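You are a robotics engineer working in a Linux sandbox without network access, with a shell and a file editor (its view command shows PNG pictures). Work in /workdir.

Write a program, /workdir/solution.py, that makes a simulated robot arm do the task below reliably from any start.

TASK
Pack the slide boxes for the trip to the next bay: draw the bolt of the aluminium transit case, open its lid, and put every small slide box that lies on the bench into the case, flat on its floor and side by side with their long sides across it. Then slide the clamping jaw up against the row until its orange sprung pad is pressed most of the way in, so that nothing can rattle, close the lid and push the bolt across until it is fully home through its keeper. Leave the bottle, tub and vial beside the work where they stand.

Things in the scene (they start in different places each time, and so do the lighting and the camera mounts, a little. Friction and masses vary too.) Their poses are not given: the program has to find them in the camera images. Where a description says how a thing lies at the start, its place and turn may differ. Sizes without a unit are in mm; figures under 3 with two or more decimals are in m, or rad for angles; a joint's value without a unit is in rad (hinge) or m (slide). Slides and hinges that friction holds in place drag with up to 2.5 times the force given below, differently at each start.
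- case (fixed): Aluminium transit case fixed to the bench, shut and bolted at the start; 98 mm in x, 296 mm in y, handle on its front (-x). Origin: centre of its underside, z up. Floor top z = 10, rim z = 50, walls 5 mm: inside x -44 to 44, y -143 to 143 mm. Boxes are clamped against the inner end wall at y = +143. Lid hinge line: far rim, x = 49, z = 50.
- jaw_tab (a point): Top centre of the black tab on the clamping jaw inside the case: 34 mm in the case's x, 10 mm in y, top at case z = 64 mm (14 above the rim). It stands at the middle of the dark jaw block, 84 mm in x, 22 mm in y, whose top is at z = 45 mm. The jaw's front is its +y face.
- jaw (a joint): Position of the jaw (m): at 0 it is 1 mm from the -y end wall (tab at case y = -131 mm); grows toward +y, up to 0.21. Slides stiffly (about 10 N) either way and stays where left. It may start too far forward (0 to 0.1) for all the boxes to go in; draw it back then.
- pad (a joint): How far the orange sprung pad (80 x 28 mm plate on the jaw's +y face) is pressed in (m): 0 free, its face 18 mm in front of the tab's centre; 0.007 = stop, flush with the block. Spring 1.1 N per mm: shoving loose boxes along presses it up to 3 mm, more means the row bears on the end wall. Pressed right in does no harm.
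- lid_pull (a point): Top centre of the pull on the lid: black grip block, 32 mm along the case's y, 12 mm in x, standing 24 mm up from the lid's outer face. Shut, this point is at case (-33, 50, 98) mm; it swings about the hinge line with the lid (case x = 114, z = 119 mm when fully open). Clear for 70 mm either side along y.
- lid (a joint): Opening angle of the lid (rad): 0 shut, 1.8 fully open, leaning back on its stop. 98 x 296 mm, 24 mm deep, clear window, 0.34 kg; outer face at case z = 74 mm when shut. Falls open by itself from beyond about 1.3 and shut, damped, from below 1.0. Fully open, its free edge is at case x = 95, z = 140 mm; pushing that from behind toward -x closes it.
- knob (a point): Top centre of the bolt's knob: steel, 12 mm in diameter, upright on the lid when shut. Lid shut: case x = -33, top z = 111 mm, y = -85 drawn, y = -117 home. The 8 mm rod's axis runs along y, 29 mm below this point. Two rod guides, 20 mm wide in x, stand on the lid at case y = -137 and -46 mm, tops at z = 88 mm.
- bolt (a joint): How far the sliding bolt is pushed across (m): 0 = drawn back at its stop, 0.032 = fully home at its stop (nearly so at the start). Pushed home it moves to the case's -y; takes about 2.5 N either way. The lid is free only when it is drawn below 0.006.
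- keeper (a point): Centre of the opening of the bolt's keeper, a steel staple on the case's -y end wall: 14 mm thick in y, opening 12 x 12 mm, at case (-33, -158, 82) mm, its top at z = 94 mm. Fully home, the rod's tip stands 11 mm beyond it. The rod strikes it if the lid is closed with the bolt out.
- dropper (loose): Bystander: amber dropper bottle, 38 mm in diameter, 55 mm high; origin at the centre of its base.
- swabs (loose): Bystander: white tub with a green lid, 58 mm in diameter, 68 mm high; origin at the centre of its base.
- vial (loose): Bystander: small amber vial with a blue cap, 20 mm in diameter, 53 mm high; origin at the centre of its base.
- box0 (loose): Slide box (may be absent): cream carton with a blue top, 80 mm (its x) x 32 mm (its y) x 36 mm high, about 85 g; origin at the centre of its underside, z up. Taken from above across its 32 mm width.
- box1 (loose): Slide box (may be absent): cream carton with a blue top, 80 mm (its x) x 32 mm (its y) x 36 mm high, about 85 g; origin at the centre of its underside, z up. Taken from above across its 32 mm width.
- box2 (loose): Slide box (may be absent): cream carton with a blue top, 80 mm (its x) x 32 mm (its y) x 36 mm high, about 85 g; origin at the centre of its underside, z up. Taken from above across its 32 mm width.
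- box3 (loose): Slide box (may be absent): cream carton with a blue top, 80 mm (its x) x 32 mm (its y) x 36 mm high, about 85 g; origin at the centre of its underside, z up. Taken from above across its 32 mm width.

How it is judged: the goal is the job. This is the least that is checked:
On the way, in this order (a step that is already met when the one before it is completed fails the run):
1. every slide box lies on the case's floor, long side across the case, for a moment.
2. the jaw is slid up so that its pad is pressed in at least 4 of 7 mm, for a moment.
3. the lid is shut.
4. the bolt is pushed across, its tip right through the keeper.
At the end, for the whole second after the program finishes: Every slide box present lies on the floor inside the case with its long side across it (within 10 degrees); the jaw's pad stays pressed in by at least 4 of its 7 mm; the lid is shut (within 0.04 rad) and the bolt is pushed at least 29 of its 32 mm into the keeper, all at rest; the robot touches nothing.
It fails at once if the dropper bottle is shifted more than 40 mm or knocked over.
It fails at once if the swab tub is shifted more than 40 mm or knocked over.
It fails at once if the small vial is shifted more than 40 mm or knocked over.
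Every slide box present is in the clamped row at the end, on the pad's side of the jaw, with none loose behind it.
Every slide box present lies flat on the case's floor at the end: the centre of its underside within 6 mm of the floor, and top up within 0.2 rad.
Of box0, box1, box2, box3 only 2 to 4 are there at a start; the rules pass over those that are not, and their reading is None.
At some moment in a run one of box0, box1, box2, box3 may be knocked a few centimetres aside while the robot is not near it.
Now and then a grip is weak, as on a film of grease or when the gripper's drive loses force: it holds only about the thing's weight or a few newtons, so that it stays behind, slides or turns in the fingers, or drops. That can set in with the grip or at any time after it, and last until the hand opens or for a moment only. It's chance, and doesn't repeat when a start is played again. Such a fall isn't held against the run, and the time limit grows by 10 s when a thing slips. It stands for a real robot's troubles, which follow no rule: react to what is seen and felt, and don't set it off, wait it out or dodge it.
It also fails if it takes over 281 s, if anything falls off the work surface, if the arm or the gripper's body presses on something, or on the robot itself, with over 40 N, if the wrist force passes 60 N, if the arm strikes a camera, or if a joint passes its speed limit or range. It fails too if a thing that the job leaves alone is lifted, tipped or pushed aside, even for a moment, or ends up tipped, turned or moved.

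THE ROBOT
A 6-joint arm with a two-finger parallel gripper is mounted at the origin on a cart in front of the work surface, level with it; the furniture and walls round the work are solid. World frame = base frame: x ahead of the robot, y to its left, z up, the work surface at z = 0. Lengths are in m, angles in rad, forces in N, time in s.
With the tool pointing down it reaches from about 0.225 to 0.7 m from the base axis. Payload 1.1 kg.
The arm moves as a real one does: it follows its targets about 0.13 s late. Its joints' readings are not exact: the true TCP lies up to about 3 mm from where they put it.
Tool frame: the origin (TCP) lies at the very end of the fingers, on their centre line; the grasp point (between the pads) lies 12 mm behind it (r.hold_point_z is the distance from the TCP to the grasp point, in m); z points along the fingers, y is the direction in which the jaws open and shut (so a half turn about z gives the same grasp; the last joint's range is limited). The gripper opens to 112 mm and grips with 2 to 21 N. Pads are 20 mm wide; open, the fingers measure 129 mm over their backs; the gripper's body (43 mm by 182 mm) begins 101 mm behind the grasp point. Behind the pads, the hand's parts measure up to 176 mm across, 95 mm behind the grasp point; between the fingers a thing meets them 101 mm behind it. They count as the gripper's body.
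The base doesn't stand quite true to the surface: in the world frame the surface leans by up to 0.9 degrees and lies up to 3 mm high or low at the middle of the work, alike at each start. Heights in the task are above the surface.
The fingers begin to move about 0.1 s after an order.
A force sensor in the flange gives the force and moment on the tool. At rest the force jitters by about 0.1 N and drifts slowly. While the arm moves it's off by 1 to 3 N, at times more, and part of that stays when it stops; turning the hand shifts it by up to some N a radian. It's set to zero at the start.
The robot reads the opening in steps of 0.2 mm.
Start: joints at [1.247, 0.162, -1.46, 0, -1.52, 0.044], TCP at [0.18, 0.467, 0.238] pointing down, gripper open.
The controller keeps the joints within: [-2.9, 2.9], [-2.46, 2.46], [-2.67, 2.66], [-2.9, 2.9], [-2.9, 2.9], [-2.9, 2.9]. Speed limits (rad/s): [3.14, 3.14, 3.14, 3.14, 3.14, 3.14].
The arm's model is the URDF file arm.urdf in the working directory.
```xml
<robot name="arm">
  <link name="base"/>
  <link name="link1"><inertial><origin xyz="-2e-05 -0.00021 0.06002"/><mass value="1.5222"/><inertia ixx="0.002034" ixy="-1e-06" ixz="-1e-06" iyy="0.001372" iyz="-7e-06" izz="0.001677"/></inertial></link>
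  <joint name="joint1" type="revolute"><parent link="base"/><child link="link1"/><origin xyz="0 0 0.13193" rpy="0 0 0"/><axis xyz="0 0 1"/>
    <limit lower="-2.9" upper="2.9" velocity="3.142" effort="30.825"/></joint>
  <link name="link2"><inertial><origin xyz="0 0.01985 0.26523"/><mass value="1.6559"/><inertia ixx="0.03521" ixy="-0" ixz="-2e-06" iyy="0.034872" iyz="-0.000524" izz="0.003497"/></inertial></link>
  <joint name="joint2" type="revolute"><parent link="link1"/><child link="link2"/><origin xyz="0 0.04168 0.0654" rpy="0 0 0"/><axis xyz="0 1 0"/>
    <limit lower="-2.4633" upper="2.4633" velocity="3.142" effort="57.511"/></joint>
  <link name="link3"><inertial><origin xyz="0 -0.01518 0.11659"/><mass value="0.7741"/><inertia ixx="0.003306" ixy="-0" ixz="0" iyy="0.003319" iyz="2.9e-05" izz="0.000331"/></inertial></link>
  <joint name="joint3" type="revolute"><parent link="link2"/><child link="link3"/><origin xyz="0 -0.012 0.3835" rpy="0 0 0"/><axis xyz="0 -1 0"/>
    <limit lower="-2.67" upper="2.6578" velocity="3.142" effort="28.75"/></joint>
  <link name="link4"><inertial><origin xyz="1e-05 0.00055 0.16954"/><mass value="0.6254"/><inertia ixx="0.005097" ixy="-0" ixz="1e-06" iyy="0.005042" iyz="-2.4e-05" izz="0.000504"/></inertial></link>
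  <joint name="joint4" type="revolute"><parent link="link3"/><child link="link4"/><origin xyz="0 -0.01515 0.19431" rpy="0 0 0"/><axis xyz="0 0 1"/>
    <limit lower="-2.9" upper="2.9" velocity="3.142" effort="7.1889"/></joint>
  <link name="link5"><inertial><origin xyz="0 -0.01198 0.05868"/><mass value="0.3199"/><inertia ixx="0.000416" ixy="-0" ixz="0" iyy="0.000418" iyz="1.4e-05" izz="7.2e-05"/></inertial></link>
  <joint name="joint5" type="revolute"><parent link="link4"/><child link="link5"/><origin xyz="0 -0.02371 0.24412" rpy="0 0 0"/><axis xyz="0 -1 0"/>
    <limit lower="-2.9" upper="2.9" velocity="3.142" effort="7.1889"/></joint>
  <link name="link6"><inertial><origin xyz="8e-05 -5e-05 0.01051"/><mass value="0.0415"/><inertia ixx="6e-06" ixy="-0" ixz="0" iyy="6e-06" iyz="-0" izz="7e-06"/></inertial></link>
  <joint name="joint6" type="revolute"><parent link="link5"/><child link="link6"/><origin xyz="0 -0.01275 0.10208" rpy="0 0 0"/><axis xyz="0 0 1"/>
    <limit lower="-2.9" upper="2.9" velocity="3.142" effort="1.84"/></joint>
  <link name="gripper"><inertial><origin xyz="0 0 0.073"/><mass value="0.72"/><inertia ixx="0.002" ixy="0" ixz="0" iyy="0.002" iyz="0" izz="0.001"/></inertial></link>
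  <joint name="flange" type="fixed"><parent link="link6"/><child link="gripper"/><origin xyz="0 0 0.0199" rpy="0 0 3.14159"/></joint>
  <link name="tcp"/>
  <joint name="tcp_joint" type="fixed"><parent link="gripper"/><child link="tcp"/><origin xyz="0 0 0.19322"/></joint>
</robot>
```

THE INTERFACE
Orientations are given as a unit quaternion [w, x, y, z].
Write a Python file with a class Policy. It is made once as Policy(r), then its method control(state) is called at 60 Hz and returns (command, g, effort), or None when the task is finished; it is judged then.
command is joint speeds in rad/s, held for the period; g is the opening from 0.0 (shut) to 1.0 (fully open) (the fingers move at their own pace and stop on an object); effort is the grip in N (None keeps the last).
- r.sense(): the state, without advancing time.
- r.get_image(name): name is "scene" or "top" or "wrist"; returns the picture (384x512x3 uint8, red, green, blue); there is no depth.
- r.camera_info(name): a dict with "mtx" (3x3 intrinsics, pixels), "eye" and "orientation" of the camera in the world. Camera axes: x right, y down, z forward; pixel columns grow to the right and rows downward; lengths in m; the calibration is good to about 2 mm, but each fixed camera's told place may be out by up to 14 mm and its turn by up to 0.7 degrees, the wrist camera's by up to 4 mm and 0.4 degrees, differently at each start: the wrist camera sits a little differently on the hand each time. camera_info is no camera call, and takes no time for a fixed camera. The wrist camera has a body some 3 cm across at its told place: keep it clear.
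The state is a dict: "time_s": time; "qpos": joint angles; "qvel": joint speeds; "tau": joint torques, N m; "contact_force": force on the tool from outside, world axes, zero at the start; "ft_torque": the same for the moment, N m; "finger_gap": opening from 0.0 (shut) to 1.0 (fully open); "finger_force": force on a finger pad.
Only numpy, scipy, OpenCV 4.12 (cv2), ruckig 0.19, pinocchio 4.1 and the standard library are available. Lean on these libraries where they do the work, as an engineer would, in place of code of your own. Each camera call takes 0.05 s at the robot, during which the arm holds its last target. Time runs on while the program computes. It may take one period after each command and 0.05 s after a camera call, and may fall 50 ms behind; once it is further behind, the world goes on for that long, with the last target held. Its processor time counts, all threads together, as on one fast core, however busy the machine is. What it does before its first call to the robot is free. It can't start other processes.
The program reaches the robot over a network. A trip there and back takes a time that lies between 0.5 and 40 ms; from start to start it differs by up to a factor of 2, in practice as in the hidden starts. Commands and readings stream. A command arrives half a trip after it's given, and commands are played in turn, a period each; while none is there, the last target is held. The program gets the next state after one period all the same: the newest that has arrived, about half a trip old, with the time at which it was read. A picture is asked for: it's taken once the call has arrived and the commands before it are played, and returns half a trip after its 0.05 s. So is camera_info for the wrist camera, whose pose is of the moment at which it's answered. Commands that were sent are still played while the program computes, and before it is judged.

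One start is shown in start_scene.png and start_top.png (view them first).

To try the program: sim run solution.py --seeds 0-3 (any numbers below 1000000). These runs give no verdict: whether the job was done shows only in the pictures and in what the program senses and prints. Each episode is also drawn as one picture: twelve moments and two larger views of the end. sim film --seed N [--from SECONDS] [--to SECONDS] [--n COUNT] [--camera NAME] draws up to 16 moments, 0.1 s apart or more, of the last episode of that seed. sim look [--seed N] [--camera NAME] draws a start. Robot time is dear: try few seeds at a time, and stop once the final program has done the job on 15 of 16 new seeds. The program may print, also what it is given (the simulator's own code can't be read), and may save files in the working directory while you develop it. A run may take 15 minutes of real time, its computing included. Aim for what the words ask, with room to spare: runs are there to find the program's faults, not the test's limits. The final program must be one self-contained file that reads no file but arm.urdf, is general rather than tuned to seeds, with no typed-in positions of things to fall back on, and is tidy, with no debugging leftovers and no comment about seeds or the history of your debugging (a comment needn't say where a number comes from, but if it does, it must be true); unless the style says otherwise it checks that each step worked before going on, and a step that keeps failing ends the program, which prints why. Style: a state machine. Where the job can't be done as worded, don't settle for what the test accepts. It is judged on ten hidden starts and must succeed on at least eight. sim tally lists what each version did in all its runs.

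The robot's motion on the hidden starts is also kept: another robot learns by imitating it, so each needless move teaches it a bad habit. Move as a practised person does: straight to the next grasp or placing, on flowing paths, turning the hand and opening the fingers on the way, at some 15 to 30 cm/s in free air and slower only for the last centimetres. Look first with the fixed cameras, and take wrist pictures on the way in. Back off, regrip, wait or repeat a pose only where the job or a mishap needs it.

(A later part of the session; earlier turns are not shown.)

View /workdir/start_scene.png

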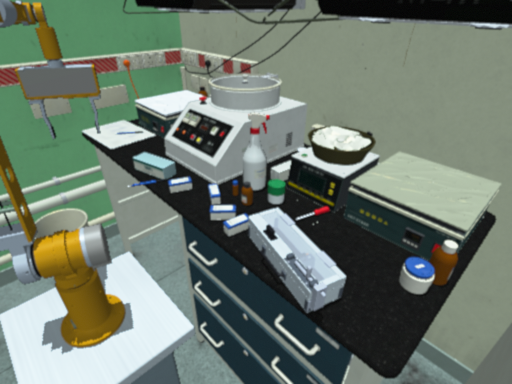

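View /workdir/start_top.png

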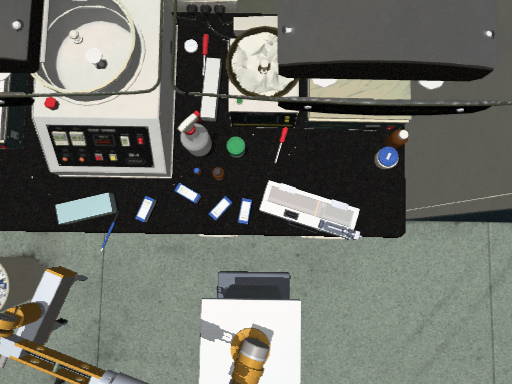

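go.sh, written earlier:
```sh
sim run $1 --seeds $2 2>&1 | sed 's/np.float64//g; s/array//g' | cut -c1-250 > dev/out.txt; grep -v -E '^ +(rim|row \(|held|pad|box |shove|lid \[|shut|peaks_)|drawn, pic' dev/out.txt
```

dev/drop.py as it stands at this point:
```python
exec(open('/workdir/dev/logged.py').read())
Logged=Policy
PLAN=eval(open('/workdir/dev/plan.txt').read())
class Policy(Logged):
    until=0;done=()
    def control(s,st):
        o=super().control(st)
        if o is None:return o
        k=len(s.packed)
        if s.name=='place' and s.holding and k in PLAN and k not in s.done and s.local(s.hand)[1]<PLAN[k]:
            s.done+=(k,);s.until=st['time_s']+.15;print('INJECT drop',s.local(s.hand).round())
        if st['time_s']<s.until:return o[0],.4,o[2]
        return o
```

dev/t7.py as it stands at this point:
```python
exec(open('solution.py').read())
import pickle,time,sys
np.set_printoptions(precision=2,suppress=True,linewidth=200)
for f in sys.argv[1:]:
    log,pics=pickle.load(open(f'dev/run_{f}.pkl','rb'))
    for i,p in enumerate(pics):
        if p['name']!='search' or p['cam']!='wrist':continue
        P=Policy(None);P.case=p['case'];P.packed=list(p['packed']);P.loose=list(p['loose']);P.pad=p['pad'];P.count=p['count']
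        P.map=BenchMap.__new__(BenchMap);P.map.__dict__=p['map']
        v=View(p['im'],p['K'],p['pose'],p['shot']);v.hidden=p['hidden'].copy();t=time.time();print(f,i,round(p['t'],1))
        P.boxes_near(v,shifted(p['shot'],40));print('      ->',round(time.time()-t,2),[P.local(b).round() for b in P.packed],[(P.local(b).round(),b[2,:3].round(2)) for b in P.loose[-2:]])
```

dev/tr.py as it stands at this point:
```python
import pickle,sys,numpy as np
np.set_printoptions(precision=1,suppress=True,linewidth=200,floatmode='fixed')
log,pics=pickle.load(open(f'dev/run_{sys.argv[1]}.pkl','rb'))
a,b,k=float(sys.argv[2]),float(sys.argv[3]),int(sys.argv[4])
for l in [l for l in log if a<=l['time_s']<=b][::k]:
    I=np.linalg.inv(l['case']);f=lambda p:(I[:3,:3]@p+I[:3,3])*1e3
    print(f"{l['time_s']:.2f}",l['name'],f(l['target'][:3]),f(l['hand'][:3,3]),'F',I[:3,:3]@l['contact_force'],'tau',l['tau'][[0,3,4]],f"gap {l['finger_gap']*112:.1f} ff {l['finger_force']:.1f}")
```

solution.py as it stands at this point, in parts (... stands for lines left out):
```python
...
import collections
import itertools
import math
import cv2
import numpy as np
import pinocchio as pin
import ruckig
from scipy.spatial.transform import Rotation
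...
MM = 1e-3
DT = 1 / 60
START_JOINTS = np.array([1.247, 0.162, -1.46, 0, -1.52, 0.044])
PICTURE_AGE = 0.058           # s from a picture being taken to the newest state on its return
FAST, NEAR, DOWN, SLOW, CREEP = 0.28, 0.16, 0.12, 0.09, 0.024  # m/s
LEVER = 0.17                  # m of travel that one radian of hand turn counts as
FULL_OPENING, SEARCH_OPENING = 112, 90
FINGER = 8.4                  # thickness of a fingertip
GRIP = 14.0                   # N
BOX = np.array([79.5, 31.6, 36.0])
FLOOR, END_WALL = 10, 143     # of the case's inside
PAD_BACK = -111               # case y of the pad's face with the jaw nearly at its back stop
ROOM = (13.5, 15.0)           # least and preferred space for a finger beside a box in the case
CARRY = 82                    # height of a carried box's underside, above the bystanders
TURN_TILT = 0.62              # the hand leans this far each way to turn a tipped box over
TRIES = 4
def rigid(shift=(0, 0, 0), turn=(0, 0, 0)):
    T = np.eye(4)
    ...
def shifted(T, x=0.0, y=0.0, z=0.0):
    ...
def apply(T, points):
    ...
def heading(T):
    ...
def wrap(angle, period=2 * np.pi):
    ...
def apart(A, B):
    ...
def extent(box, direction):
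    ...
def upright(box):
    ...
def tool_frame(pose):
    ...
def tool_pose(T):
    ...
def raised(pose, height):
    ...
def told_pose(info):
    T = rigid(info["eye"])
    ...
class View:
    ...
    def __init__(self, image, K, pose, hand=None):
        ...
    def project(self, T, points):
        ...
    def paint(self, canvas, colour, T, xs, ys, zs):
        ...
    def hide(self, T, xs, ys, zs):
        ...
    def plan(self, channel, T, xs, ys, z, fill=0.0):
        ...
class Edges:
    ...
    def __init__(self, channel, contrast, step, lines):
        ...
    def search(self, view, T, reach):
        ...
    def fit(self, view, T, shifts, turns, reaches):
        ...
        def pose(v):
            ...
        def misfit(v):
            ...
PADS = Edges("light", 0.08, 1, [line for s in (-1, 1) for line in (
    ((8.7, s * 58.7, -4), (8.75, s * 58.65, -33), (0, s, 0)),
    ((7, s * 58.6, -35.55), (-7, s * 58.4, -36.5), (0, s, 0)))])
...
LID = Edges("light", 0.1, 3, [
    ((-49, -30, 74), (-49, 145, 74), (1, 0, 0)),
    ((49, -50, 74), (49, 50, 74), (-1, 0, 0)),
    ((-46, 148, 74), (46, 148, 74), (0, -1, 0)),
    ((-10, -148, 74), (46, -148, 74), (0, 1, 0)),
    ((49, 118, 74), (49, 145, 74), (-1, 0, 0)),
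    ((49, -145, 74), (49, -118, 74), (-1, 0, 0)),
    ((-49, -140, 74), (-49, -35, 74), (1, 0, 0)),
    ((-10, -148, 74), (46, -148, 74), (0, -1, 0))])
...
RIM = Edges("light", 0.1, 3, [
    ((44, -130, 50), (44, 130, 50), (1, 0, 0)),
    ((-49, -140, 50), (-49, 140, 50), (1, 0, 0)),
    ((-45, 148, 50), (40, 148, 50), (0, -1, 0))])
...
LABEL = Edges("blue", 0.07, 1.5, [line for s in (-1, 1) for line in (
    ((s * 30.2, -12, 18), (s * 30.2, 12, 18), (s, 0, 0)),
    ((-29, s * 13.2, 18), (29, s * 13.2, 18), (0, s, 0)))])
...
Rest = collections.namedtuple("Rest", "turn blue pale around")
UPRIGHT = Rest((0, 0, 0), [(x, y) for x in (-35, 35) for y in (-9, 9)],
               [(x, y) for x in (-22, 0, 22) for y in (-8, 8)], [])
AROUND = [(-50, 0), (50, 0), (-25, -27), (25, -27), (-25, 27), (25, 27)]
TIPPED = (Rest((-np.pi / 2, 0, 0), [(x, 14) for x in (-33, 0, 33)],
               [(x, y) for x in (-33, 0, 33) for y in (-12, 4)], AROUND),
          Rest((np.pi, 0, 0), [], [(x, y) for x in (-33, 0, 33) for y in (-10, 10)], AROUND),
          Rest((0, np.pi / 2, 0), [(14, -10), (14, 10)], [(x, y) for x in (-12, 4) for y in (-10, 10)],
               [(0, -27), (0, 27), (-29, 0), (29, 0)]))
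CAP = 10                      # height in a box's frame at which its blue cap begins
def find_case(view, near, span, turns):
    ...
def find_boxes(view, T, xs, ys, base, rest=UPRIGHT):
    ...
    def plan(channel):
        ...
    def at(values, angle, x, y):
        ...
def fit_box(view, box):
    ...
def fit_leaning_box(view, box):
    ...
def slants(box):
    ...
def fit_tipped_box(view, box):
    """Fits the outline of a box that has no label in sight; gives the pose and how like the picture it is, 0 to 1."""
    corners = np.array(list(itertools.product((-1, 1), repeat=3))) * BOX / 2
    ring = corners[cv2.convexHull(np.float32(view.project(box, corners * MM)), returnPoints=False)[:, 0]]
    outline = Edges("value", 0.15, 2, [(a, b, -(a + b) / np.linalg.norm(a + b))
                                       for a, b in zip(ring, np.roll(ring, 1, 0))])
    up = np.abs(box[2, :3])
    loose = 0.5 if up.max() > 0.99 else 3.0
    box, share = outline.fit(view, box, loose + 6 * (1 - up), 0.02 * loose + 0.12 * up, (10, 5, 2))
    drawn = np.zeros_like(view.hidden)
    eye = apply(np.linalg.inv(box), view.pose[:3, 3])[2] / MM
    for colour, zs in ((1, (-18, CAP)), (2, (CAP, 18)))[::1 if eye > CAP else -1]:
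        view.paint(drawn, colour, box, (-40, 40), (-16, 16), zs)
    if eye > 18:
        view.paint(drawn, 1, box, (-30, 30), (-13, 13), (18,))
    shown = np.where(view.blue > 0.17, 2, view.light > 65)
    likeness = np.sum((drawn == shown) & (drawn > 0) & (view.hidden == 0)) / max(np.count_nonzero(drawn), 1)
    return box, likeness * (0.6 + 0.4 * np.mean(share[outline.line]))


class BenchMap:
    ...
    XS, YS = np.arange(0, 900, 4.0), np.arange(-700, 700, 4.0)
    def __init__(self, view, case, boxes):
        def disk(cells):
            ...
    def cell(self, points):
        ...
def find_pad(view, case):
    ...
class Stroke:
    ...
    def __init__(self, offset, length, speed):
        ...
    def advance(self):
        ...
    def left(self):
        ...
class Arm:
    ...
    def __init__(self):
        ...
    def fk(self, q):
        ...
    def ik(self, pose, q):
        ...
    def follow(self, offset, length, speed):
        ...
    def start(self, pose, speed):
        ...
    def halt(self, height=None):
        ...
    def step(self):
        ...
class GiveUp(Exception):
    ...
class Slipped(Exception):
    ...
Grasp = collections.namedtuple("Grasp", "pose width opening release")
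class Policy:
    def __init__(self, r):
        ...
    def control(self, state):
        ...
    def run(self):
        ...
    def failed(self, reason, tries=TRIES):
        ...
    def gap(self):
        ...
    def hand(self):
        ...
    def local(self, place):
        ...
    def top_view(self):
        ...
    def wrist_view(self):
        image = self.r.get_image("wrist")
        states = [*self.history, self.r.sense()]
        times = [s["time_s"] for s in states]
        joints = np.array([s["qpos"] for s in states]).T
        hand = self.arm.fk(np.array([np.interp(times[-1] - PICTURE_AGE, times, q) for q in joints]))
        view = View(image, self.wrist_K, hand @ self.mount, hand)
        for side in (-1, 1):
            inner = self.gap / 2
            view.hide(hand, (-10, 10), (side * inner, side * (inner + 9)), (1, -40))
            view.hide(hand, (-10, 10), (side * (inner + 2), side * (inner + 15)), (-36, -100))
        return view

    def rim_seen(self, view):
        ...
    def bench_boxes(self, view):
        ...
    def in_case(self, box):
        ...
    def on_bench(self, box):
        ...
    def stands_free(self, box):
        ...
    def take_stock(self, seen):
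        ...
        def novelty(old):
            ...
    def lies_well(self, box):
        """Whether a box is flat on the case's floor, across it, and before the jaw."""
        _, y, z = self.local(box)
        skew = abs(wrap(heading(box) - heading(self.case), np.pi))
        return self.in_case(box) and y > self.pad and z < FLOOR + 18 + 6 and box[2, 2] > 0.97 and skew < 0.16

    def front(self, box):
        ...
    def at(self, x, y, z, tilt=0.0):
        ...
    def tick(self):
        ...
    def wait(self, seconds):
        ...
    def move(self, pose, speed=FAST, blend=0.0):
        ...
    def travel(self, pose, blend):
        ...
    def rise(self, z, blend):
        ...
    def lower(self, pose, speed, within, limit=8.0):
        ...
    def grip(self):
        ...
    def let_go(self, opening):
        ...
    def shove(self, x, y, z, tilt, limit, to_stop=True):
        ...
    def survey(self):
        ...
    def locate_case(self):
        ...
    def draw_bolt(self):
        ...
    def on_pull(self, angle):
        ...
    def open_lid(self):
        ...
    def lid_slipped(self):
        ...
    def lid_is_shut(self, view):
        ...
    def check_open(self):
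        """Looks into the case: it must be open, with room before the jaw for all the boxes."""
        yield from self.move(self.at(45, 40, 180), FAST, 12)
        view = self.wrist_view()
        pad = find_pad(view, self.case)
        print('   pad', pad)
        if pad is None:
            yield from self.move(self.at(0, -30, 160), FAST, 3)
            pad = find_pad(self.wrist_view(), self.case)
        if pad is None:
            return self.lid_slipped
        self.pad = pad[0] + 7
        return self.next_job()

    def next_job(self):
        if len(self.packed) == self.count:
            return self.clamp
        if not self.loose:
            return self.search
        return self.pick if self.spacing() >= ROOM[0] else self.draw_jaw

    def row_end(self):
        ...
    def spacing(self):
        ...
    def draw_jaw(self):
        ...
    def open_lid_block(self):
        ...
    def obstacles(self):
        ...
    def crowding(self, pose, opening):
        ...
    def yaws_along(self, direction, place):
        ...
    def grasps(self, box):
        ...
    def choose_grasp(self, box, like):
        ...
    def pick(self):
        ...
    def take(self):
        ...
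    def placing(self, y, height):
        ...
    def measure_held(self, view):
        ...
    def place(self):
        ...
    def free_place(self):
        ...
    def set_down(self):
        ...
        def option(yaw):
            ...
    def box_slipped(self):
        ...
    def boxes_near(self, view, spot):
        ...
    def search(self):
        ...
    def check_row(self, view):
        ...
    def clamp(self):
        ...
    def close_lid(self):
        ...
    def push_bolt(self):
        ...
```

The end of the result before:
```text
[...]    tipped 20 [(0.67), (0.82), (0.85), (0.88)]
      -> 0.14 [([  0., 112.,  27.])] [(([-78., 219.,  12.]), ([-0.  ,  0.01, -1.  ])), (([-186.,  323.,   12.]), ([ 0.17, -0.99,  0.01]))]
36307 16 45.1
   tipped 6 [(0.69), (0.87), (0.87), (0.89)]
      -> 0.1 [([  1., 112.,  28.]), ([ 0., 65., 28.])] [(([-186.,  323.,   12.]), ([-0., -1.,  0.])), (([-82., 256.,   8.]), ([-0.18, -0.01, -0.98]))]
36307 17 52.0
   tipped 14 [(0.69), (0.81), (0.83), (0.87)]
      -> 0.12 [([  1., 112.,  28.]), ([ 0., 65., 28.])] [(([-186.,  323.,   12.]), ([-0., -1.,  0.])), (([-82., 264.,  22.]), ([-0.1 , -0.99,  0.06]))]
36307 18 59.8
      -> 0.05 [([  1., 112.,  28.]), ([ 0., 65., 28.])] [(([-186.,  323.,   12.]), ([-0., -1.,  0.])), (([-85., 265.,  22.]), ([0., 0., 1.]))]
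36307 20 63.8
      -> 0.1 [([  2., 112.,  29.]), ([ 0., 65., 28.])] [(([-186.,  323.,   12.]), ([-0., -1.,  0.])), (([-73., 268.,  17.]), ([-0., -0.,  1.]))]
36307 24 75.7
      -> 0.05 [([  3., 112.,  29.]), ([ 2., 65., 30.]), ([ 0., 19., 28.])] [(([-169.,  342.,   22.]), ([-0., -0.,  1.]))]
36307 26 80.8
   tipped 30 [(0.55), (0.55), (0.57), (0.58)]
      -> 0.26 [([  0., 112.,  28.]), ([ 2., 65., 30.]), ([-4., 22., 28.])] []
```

```bash
cd /workdir; cat > dev/edit7.py <<'E'
exec(open('dev/ed.py').read())
rep('''repeat=3))) * BOX / 2
''','''repeat=3))) * (BOX / 2 - 1)  # its edges are rounded
''')
rep('''(1, (-18, CAP)), (2, (CAP, 18))''','''(1, (-17, CAP)), (2, (CAP, 17))''')
rep('''box, (-40, 40), (-16, 16), zs)''','''box, (-38.5, 38.5), (-14.5, 14.5), zs)''')
rep('''    loose = 0.5 if up.max() > 0.99 else 3.0
    box, share = outline.fit(view, box, loose + 6 * (1 - up), 0.02 * loose + 0.12 * up, (10, 5, 2))''','''    flat = up.max() > 0.99
    give = 0.5 if flat else 2.0
    box, share = outline.fit(view, box, give + 6 * (1 - up), 0.01 * give + 0.12 * up, (10, 5, 2))''')
rep('''return box, likeness * (0.6 + 0.4 * np.mean(share[outline.line]))''','''return box, likeness * (0.6 + 0.4 * np.mean(share[outline.line])) - (0 if flat else 0.05)''')
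save()
E
python3 dev/edit7.py; python3 dev/t7.py 37066 36307 | grep -v stock | sed 's/np.float64//g; s/array//g' | grep -A1 tipped | grep -v '^--' | awk '{ if ($1=="tipped") print; else print substr($0,length($0)-60)}'
```

```text
   tipped 21 [(0.69), (0.75), (0.78), (0.92)]
.]), ([0., 0., 1.])), (([-4., 81., 28.]), ([ 0., -0., -1.]))]
   tipped 12 [(0.61), (0.75), (0.85), (0.97)]
, 0., 1.])), (([ 18., 234.,  18.]), ([ 0.  ,  0.01, -1.  ]))]
   tipped 45 [(0.69), (0.7), (0.72), (0.81)]
.  ,  0.04, -1.  ])), (([-2., 32., 26.]), ([-0., -1., -0.]))]
   tipped 8 [(0.67), (0.72), (0.75), (0.81)]
,  0.04, -1.  ])), (([-80., 319.,  16.]), ([-0., -1.,  0.]))]
   tipped 6 [(0.47), (0.75), (0.78), (0.98)]
 0.  ])), (([-116.,  445.,   18.]), ([ 0.  ,  0.01, -1.  ]))]
   tipped 17 [(0.59), (0.68), (0.69), (0.91)]
4, -1.  ])), (([-33., 236.,  16.]), ([ 0.  , -1.  , -0.01]))]
   tipped 8 [(0.64), (0.66), (0.67), (0.83)]
, 28.])] [(([-110.,  413.,   16.]), ([-0.  , -1.  ,  0.01]))]
   tipped 15 [(0.6), (0.7), (0.76), (0.85)]
, 0., 1.])), (([-74., 218.,  18.]), ([-0.  , -0.01, -1.  ]))]
   tipped 32 [(0.7), (0.76), (0.76), (0.79)]
.  ,  0.01, -1.  ])), (([-1., 62., 26.]), ([-0., -1.,  0.]))]
   tipped 38 [(0.73), (0.74), (0.77), (0.81)]
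0.01, -1.  ])), (([-1., 67., 40.]), ([ 0.36, -0.17, -0.92]))]
   tipped 20 [(0.69), (0.75), (0.78), (0.84)]
0.01, -1.  ])), (([-185.,  324.,   16.]), ([-0., -1., -0.]))]
   tipped 6 [(0.64), (0.81), (0.83), (0.98)]
-1.,  0.])), (([-79., 256.,  18.]), ([-0.01,  0.01, -1.  ]))]
   tipped 14 [(0.7), (0.71), (0.72), (0.86)]
[-0., -1.,  0.])), (([-84., 262.,  16.]), ([-0., -1.,  0.]))]
   tipped 30 [(0.53), (0.54), (0.58), (0.58)]
[  0., 112.,  28.]), ([ 2., 65., 30.]), ([-4., 22., 28.])] []
```

```bash
cd /workdir; for c in 8 9 11 12; do sed "s/^CAP = 10 /CAP = $c /" solution.py > /tmp/s.py; sed "s#solution.py#/tmp/s.py#" dev/t7.py > /tmp/t7.py; echo $c $(python3 /tmp/t7.py 37066 36307 | grep tipped | sed 's/.*float64(//; s/)]//'); done
python3 - <<'E'
s=open('/workdir/dev/logged.py').read()
s=s.replace("    def dump(","""    def take_stock(s,seen):
        old=list(s.loose);super().take_stock(seen)
        for b in s.loose:
            if old and s.name=='place' and min(apart(b,o) for o in old)>10: print('KNOCK seen from top',round(min(apart(b,o) for o in old)))
    def dump(""")
open('/workdir/dev/logged.py','w').write(s)
E
sh dev/go.sh dev/logged.py 200-205 | grep -v -E "grasp 0|grasp 1\.[0-4]| s  (survey|locate|draw_bolt|open_lid|check_open|pick|take|place)"; grep -E "shove|box \[|shut|pad" dev/out.txt | cut -c1-80
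```

```text
8 0.93 0.97 0.85 0.87 0.98 0.96 0.87 0.85 0.8 0.82 0.89 0.98 0.91 0.57
9 0.92 0.97 0.84 0.85 0.98 0.94 0.85 0.85 0.8 0.81 0.87 0.98 0.89 0.58
11 0.91 0.98 0.79 0.79 0.98 0.89 0.8 0.84 0.76 0.82 0.82 0.98 0.84 0.59
12 0.91 0.98 0.76 0.76 0.98 0.86 0.78 0.84 0.77 0.82 0.79 0.98 0.81 0.59
seed 200: ran (48.91 s, 0.38 s of it while the program computed)
  peaks (forces smoothed over 0.04 s; joint_speed as a share of its limit): {'wrist_N': 26.94, 'joint_speed': 0.56}
  printed:
              the grip on a box is weak
              the grip on a box is weak
      36.6 s  clamp
              a box does not lie well in the case
      37.0 s  search
      37.8 s  clamp
      42.3 s  close_lid
      44.9 s  push_bolt
    Done: the boxes are clamped and the case is shut and bolted.
    tag 36501
seed 201: ran (52.73 s, 0.11 s of it while the program computed)
  peaks (forces smoothed over 0.04 s; joint_speed as a share of its limit): {'wrist_N': 26.07, 'joint_speed': 0.56}
  printed:
       9.6 s  draw_jaw
              the grip on a box is weak
              the grip on a box is weak
      41.9 s  clamp
      46.4 s  close_lid
      49.0 s  push_bolt
    Done: the boxes are clamped and the case is shut and bolted.
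    tag 34018
seed 202: ran (44.24 s, 0.07 s of it while the program computed)
  peaks (forces smoothed over 0.04 s; joint_speed as a share of its limit): {'wrist_N': 26.83, 'joint_speed': 0.63}
  printed:
      33.8 s  clamp
      37.9 s  close_lid
      40.5 s  push_bolt
    Done: the boxes are clamped and the case is shut and bolted.
    tag 37392
seed 203: ran (39.88 s, 0.07 s of it while the program computed)
  peaks (forces smoothed over 0.04 s; joint_speed as a share of its limit): {'wrist_N': 28.12, 'joint_speed': 0.56}
  printed:
    KNOCK seen from top 45
      28.2 s  clamp
      33.3 s  close_lid
      36.0 s  push_bolt
    Done: the boxes are clamped and the case is shut and bolted.
    tag 34365
seed 204: ran (37.88 s, 0.06 s of it while the program computed)
  peaks (forces smoothed over 0.04 s; joint_speed as a share of its limit): {'wrist_N': 27.61, 'joint_speed': 0.55}
  printed:
       grasp 3.76 [0.473 0.33  0.008 1.047 0.   ] ((31.6), (44.6), None) 3.8
       grasp 2.26 [4.720e-01 3.330e-01 5.000e-03 1.043e+00 1.000e-03] ((31.6), (44.6), None) 3.8
      26.9 s  clamp
      31.4 s  close_lid
      34.1 s  push_bolt
    Done: the boxes are clamped and the case is shut and bolted.
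    tag 34752
seed 205: ran (39.33 s, 0.06 s of it while the program computed)
  peaks (forces smoothed over 0.04 s; joint_speed as a share of its limit): {'wrist_N': 27.9, 'joint_speed': 0.56}
  printed:
       grasp 1.63 [ 0.468  0.212  0.009 -0.654 -0.4  ] ((31.6), (44.6), None) 0.0
       grasp 2.31 [ 0.441  0.332  0.009  1.047 -0.4  ] ((31.6), (44.6), None) 0.0
      28.2 s  clamp
      33.0 s  close_lid
      35.6 s  push_bolt
    Done: the boxes are clamped and the case is shut and bolted.
    tag 34779
6 run
       pads [1. 1. 1. 1.] case 1.3368617296218872
       shove -0.9 10.8
       pad ((-75.0), 16.5)
       box [0.3908 0.1519 0.0127] [-1.2  1.9 -2.2]
       box [0.5198 0.1076 0.0147] [ 1.8 -0.4 -0.1]
       box [0.4723 0.2323 0.0123] [ 2.3  1.3 -2.5]
       box [0.3891 0.314  0.011 ] [ 0.1 -1.  -3.4]
       pad ((-74.5), 11.0) -75.0
       shove -1.4 23.1
       pad None
       shut [-0.6 -0.4  0. ] [1.   1.   0.   1.   0.   1.   0.54 0.  ]
       shove -0.4 11.1
    Done: the boxes are clamped and the case is shut and bolted.
       pads [1. 1. 1. 1.] case 1.4044190645217896
       shove -2.3 7.6
       pad ((-43.0), 2.0)
       shove 2.5 13.5
       pad ((-72.0), 8.5) -63.400000000000006
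       box [ 0.5802 -0.0265  0.017 ] [ 17.2 -32.5   0.7]
       box [0.4587 0.1603 0.0123] [ 0.7  1.3 -4.3]
       box [0.448  0.2403 0.011 ] [-1.   3.3 -5.4]
       box [0.3871 0.3087 0.0103] [-1.9  5.7 -5.6]
       pad ((-73.5), 10.5) -72.0
       shove -2.0 24.0
       pad None
       shut [-0.5 -0.7 -1. ] [1.   1.   0.   0.95 0.   1.   0.85 0.  ]
       shove -0.3 8.4
    Done: the boxes are clamped and the case is shut and bolted.
       pads [1. 1. 1. 1.] case 1.4376698732376099
       shove -2.2 9.3
       pad ((-59.0), 14.5)
       box [0.508  0.0389 0.0152] [-1.  -0.1 -0.7]
       box [0.4046 0.1526 0.0121] [ 3.6 -0.4 -3.7]
       box [0.5037 0.2047 0.0132] [ 3.7  0.7 -2.2]
       box [0.3894 0.3124 0.0125] [ 3.4  0.4 -2.6]
       pad ((-59.0), 9.0) -59.0
       shove -2.3 24.4
       pad None
       shut [-0.5 -0.1 -0.7] [1.   1.   0.   1.   0.   1.   0.42 0.  ]
       shove -0.5 10.9
    Done: the boxes are clamped and the case is shut and bolted.
       pads [1. 1. 1. 1.] case 1.3754974603652954
       shove -1.4 10.2
       pad ((-96.5), 18.0)
       box [0.4553 0.0863 0.0164] [0.3 2.3 1.2]
       box [0.4494 0.2272 0.0128] [ 0.4  2.2 -2.1]
       box [0.364  0.3132 0.0143] [ 2.   1.2 -0.5]
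       pad ((-98.5), 18.0) -96.5
       shove -1.1 24.5
       pad None
       shut [-0.4 -1.  -0.4] [1.   1.   0.   1.   0.   1.   0.88 0.  ]
       shove -0.4 9.8
    Done: the boxes are clamped and the case is shut and bolted.
       pads [1. 1. 1. 1.] case 1.3543883562088013
       shove -1.1 10.5
       pad ((-57.0), 14.5)
       box [0.449  0.0524 0.0161] [-0.   1.4  0.5]
       box [0.4654 0.1699 0.015 ] [-1.6  1.9 -0.4]
       box [0.4723 0.3328 0.0124] [-0.7  2.8 -2.6]
       pad ((-57.0), 13.0) -57.0
       shove -0.9 24.5
       pad None
       shut [-0.5 -0.9 -0.5] [1.   1.   0.   1.   0.   1.   0.88 0.  ]
       shove -0.5 10.9
    Done: the boxes are clamped and the case is shut and bolted.
       pads [1. 1. 1. 1.] case 1.2817977666854858
       shove -2.0 10.4
       pad ((-74.0), 16.0)
       box [0.5287 0.0197 0.0171] [-1.3  1.7  1.8]
       box [0.4789 0.2103 0.0117] [-0.1  6.3 -3.5]
       box [0.4392 0.3313 0.0103] [-0.8  1.3 -5. ]
       pad ((-73.5), 15.5) -74.0
       shove -1.4 24.4
       pad None
       shut [-0.6 -0.9 -1. ] [1.   1.   0.   0.95 0.   1.   0.92 0.  ]
       shove -0.5 10.9
    Done: the boxes are clamped and the case is shut and bolted.
```

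```bash
cd /workdir; grep -B3 -A8 "not lie well" dev/out.txt | cut -c1-120; cat > dev/t8.py <<'E'
import pickle,sys,numpy as np,cv2
O=[]
for f,names in(('36501',('clamp',)),('34018',('check_open','draw_jaw'))):
    log,pics=pickle.load(open(f'dev/run_{f}.pkl','rb'))
    for p in [p for p in pics if p['name'] in names][:2]:O.append(cv2.resize(p['im'][...,::-1],None,fx=1.5,fy=1.5))
    for i,l in enumerate(log):
        if l['name']=='take' and l['opening']==0 and l['finger_force']<7 and log[i-1]['finger_force']>=7:
            print(f,round(l['time_s'],2),[(round(k['finger_force'],1),round(k['finger_gap']*112),round(k['hand'][2,3]*1e3)) for k in log[i-2:i+50:3]])
cv2.imwrite('dev/W.png',np.vstack([np.hstack(O[:2]),np.hstack(O[2:])]))
E
python3 dev/t8.py | sed 's/np.float64//g'
```

View /workdir/dev/W.png

```text
       row (([ 0.1, 65. , 31. ]), 0.005)
       row (([ 0.6, 18.2, 32.1]), 0.004)
       row (([  0.7, -28. ,  35.1]), 0.002)
              a box does not lie well in the case
      37.0 s  search
      37.8 s  clamp
       row (([  1. , 111. ,  30.6]), 0.009)
       row (([ 1.2, 64.8, 31. ]), 0.005)
       row (([ 1.5, 18.3, 31.4]), 0.002)
       row (([  1.6, -28. ,  31.2]), 0.002)
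       rim [ 0.6 -0.7  0.4] [1.   1.   0.61]
       pad ((-74.5), 11.0) -75.0
36501 12.43 [(13.9, 32, 6), (3.8, 32, 6), (2.6, 32, 8), (2.5, 32, 11), (2.5, 32, 12), (2.5, 32, 12), (2.5, 32, 12), (2.5, 32, 11), (2.5, 32, 10), (2.5, 32, 9), (0.0, 33, 8), (0.0, 37, 8), (0.0, 42, 7), (0.0, 44, 7), (0.0, 44, 7), (0.0, 44, 6), (0.0, 43, 6), (0.0, 39, 6)]
36501 31.64 [(14.0, 32, 5), (5.2, 32, 5), (4.6, 32, 7), (4.5, 32, 10), (4.5, 32, 13), (4.5, 32, 13), (4.5, 32, 13), (4.5, 32, 12), (4.5, 32, 10), (4.5, 32, 8), (4.5, 32, 7), (0.0, 34, 6), (0.0, 39, 6), (0.0, 43, 6), (0.0, 44, 5), (0.0, 44, 5), (0.0, 44, 5), (0.0, 43, 5)]
34018 15.81 [(14.0, 32, 11), (3.8, 32, 11), (2.7, 32, 11), (2.5, 32, 14), (2.5, 32, 16), (2.5, 32, 16), (2.5, 32, 16), (2.5, 32, 15), (2.5, 32, 15), (2.5, 32, 14), (0.0, 33, 13), (0.0, 37, 13), (0.0, 42, 12), (0.0, 44, 12), (0.0, 44, 12), (0.0, 44, 11), (0.0, 43, 11), (0.0, 39, 11)]
34018 29.12 [(14.0, 32, 5), (4.7, 32, 5), (4.0, 32, 7), (4.0, 32, 10), (4.0, 32, 12), (4.0, 32, 13), (4.0, 32, 13), (4.0, 32, 12), (4.0, 32, 10), (4.0, 32, 8), (4.0, 32, 7), (0.0, 34, 7), (0.0, 39, 6), (0.0, 43, 6), (0.0, 44, 5), (0.0, 44, 5), (0.0, 44, 5), (0.0, 43, 5)]
```

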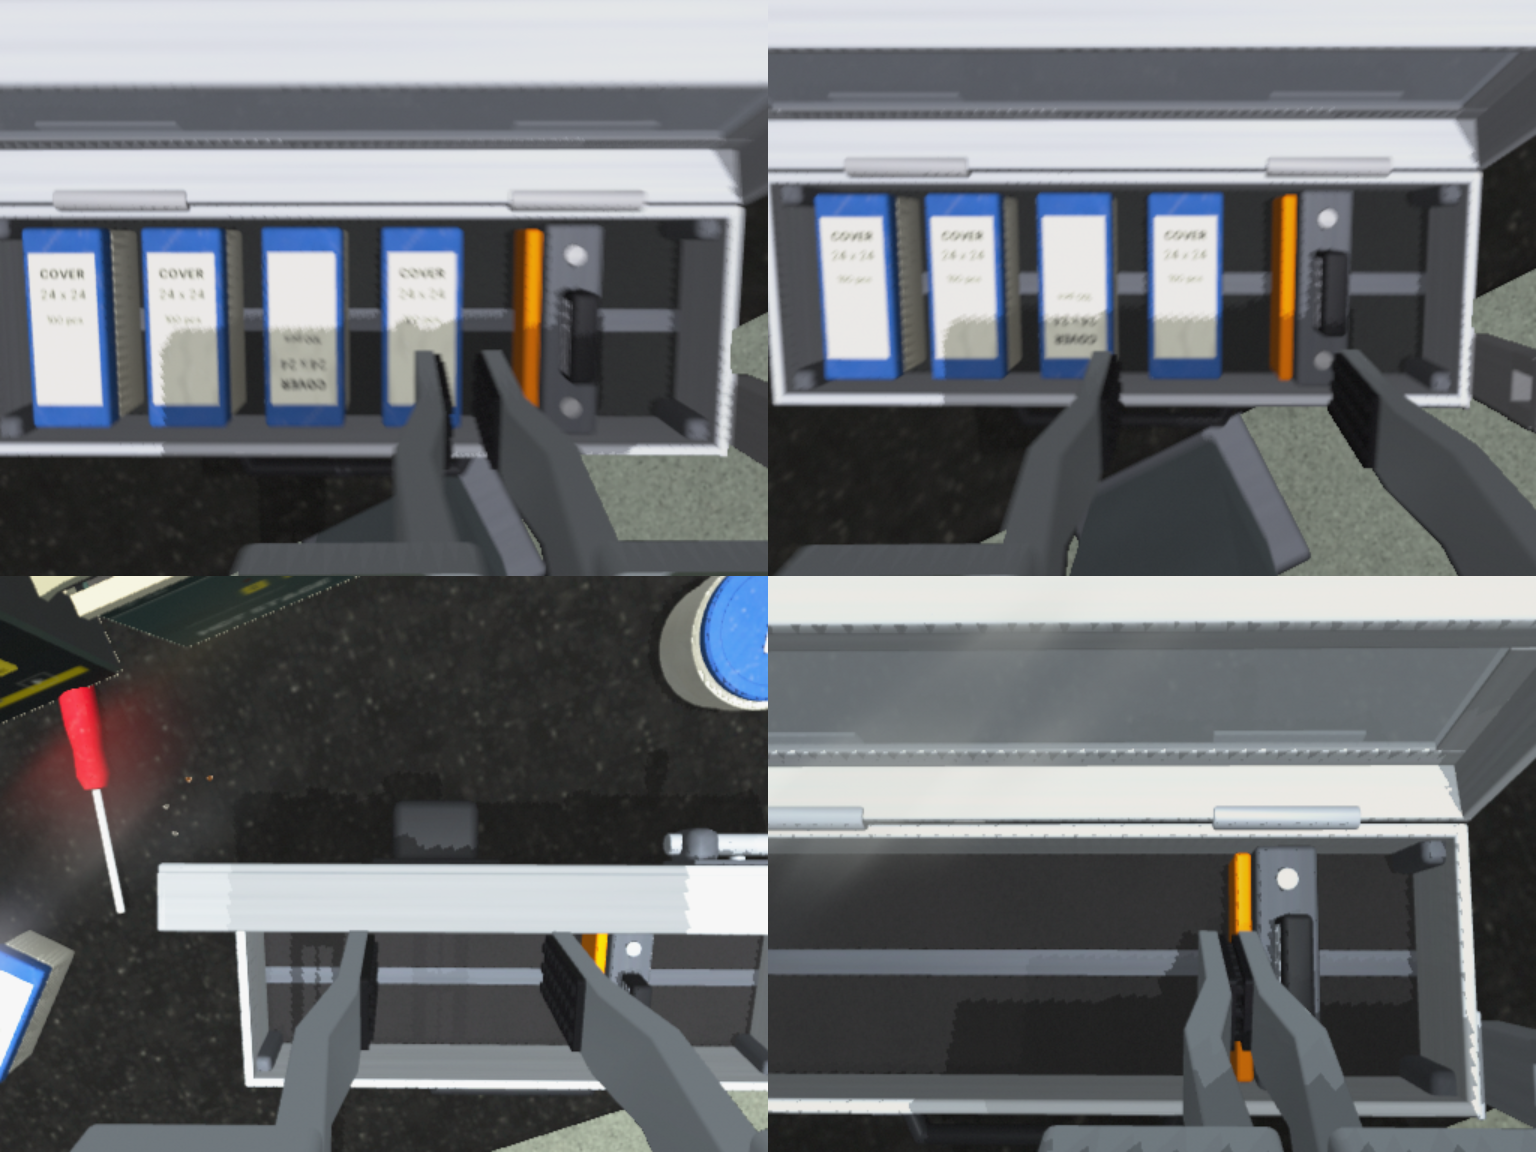

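```bash
cd /workdir; cat > dev/edit8.py <<'E'
exec(open('dev/ed.py').read())
rep('CAP = 10 ','CAP = 8  ')
rep('z < FLOOR + 18 + 6','z < FLOOR + 18 + 10')
between('''        joints = np.array([s["qpos"]''','''        return view

    def rim''','''        readings = np.array([[*s["qpos"], s["finger_gap"]] for s in states]).T
        *joints, gap = (np.interp(times[-1] - PICTURE_AGE, times, values) for values in readings)
        hand = self.arm.fk(np.array(joints))
        view = View(image, self.wrist_K, hand @ self.mount, hand)
        inner = gap * FULL_OPENING / 2
        for side in (-1, 1):
            view.hide(hand, (-10, 10), (side * inner, side * (inner + 9)), (1, -40))
            view.hide(hand, (-10, 10), (side * (inner + 2), side * (inner + 15)), (-36, -100))
''')
between('''        yield from self.move(self.at(45, 40, 180), FAST, 12)''','''    def next_job''','''        for view_from, blend in ((self.at(5, 42, 176), 8), (self.at(-10, -30, 160), 0)):
            yield from self.move(view_from, FAST, blend)
            pad = find_pad(self.wrist_view(), self.case)
            print('   pad', pad)
            if pad and pad[1] > 5:
                self.pad = pad[0] + 7
                return self.next_job()
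        return self.lid_slipped

''')
save()
E
python3 dev/edit8.py
cat > dev/drop2.py <<'E'
exec(open('/workdir/dev/logged.py').read())
Logged=Policy
class Policy(Logged):
    until=0;done=();lid=0
    def control(s,st):
        o=super().control(st)
        if o is None:return o
        k=len(s.packed);x,y,z=s.local(s.hand) if s.case is not None else (0,0,0)
        if s.name=='open_lid' and s.holding and s.lid<2 and x>(-15,48)[s.lid] and st['time_s']>s.until+1:
            s.lid+=1;s.until=st['time_s']+.35;print('INJECT lid',round(x))
        if s.name=='place' and s.holding and k not in s.done and y<130 and z<(75,88,0,0)[k]:
            s.done+=(k,);s.until=st['time_s']+.2;print('INJECT drop',round(y),round(z))
        if st['time_s']<s.until:return o[0],.34,o[2]
        return o
E
sh dev/go.sh dev/drop2.py 1 | grep -v "grasp 0"; grep shut dev/out.txt
cat > dev/sp.py <<'E'
import pickle,sys,numpy as np,cv2
log,pics=pickle.load(open(f'dev/run_{sys.argv[1]}.pkl','rb'))
t=np.array([l['time_s'] for l in log]);p=np.array([l['hand'][:3,3] for l in log]);k=np.r_[True,np.diff(t)>0];t,p=t[k],p[k];log=[l for l,a in zip(log,k) if a]
v=np.linalg.norm(np.gradient(p,t,axis=0),axis=1);im=np.full((900,1900,3),255,np.uint8)
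for i in range(1,len(t)):
    r=int(t[i]//15);X=lambda a:int((a-15*r)*125)+10
    if r>2:break
    cv2.line(im,(X(t[i-1]),r*300+280-int(v[i-1]*700)),(X(t[i]),r*300+280-int(v[i]*700)),(0,0,0));cv2.circle(im,(X(t[i]),r*300+280-int(p[i,2]*1000)),1,(255,100,0))
    if log[i]['name']!=log[i-1]['name']:cv2.putText(im,log[i]['name'],(X(t[i]),r*300+20),0,.5,(0,0,255))
for r in range(3):cv2.line(im,(0,r*300+280),(1900,r*300+280),(150,150,150))
for q in pics:r=int(q['t']//15);cv2.circle(im,(int((q['t']-15*r)*125)+10,r*300+290),4,(0,150,0),-1)
cv2.imwrite('dev/W.png',im)
E
python3 dev/sp.py 34752
```

View /workdir/dev/W.png

```text
seed 1: ran (60.19 s, 3.95 s of it while the program computed)
  peaks (forces smoothed over 0.04 s; joint_speed as a share of its limit): {'wrist_N': 22.32, 'joint_speed': 0.65}
  printed:
       0.0 s  survey
       0.0 s  locate_case
       3.3 s  draw_bolt
       5.9 s  open_lid
    INJECT lid -15
       8.6 s  lid_slipped
              the lid did not come open
      10.0 s  open_lid
    INJECT lid 49
      13.0 s  check_open
      13.4 s  pick
      14.8 s  take
      16.0 s  place
    INJECT drop 113 75
              a box met something on its way into the case
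      17.8 s  box_slipped
              a box slipped from the fingers
      18.1 s  search
      18.7 s  pick
      21.1 s  take
      22.3 s  place
    INJECT drop 79 88
      25.0 s  box_slipped
              a box slipped from the fingers
      25.3 s  search
       tipped 70 [(0.77), (0.8), (0.81), (0.85)]
       stock [([  1., 126.,  27.])] [(([-4., 32., 26.]), ([-0., -1., -0.]), 2.88)]
      25.9 s  pick
       grasp 6.0 [ 0.516 -0.211  0.02  -0.266  0.   ] ((36.0), (49.0), 0) 0.0
      27.0 s  take
      28.6 s  set_down
              a box has to be set down and taken anew
       set [ 0.489  0.03  -0.002] [ 0.49  0.03  0.01 -0.32  0.  ] 0.05611270023170173 0.0
      31.3 s  search
       tipped 60 [(0.61), (0.62), (0.63), (0.64)]
       stock [([  1., 126.,  27.])] []
       tipped 90 [(0.64), (0.65), (0.66), (0.7)]
       stock [([  1., 126.,  27.])] []
       tipped 120 [(0.7), (0.71), (0.72), (0.75)]
       stock [([  2., 126.,  29.])] [(([34., 21., 28.]), ([-0.,  0., -1.]), 1.31)]
      35.5 s  pick
       grasp 7.57 [ 0.55  -0.232  0.022 -0.261  0.   ] ((79.5), (92.5), 0) 0.8
      37.0 s  take
              the fingers missed a box
      39.0 s  search
       tipped 57 [(0.71), (0.71), (0.75), (0.75)]
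       stock [([  1., 126.,  27.])] [(([ 34., -16.,  28.]), ([-0.,  0., -1.]), 1.31)]
      40.1 s  pick
       grasp 6.05 [ 0.54  -0.267  0.022 -0.264  0.   ] ((79.5), (92.5), 0) 0.0
      41.2 s  take
              the fingers missed a box
      43.2 s  search
       tipped 66 [(0.74), (0.75), (0.75), (0.77)]
       stock [([  1., 126.,  27.])] [(([  10., -137.,   28.]), ([ 0.  ,  0.01, -1.  ]), -0.27)]
      44.3 s  pick
       grasp 22.18 [ 0.485 -0.377  0.022 -0.267  0.   ] ((31.6), (44.6), 0) 8.1
      45.7 s  take
              the fingers missed a box
      46.6 s  search
       tipped 39 [(0.67), (0.69), (0.7), (0.7)]
       stock [([  1., 126.,  27.])] []
       tipped 147 [(0.71), (0.72), (0.74), (0.76)]
       stock [([  1., 126.,  27.])] [(([ -13., -123.,   28.]), ([ 0.,  0., -1.]), -0.26)]
      48.8 s  pick
       grasp 12.14 [ 0.467 -0.358  0.022 -0.259  0.   ] ((31.6), (37.6), 0) 2.9
      50.3 s  take
              the fingers missed a box
      51.1 s  search
       tipped 114 [(0.72), (0.73), (0.73), (0.73)]
       stock [([  1., 126.,  27.])] [(([ 33., -17.,  28.]), ([-0.,  0., -1.]), 1.3)]
      52.1 s  pick
       grasp 6.0 [ 0.539 -0.268  0.022 -0.27   0.   ] ((79.5), (92.5), 0) 0.0
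      53.5 s  take
              the fingers missed a box
      55.5 s  search
       tipped 69 [(0.74), (0.75), (0.75), (0.78)]
       stock [([  1., 126.,  28.])] [(([  10., -137.,   28.]), ([ 0.  ,  0.01, -1.  ]), -0.27)]
      56.6 s  pick
       grasp 22.2 [ 0.485 -0.377  0.022 -0.266  0.   ] ((31.6), (44.6), 0) 8.1
      58.0 s  take
    Giving up: the fingers missed a box (6 times).
    tag 37001
1 run
       shut [ 0.4  0.7 -1.4] [1. 1. 1. 0. 1. 0. 1. 0.]
```

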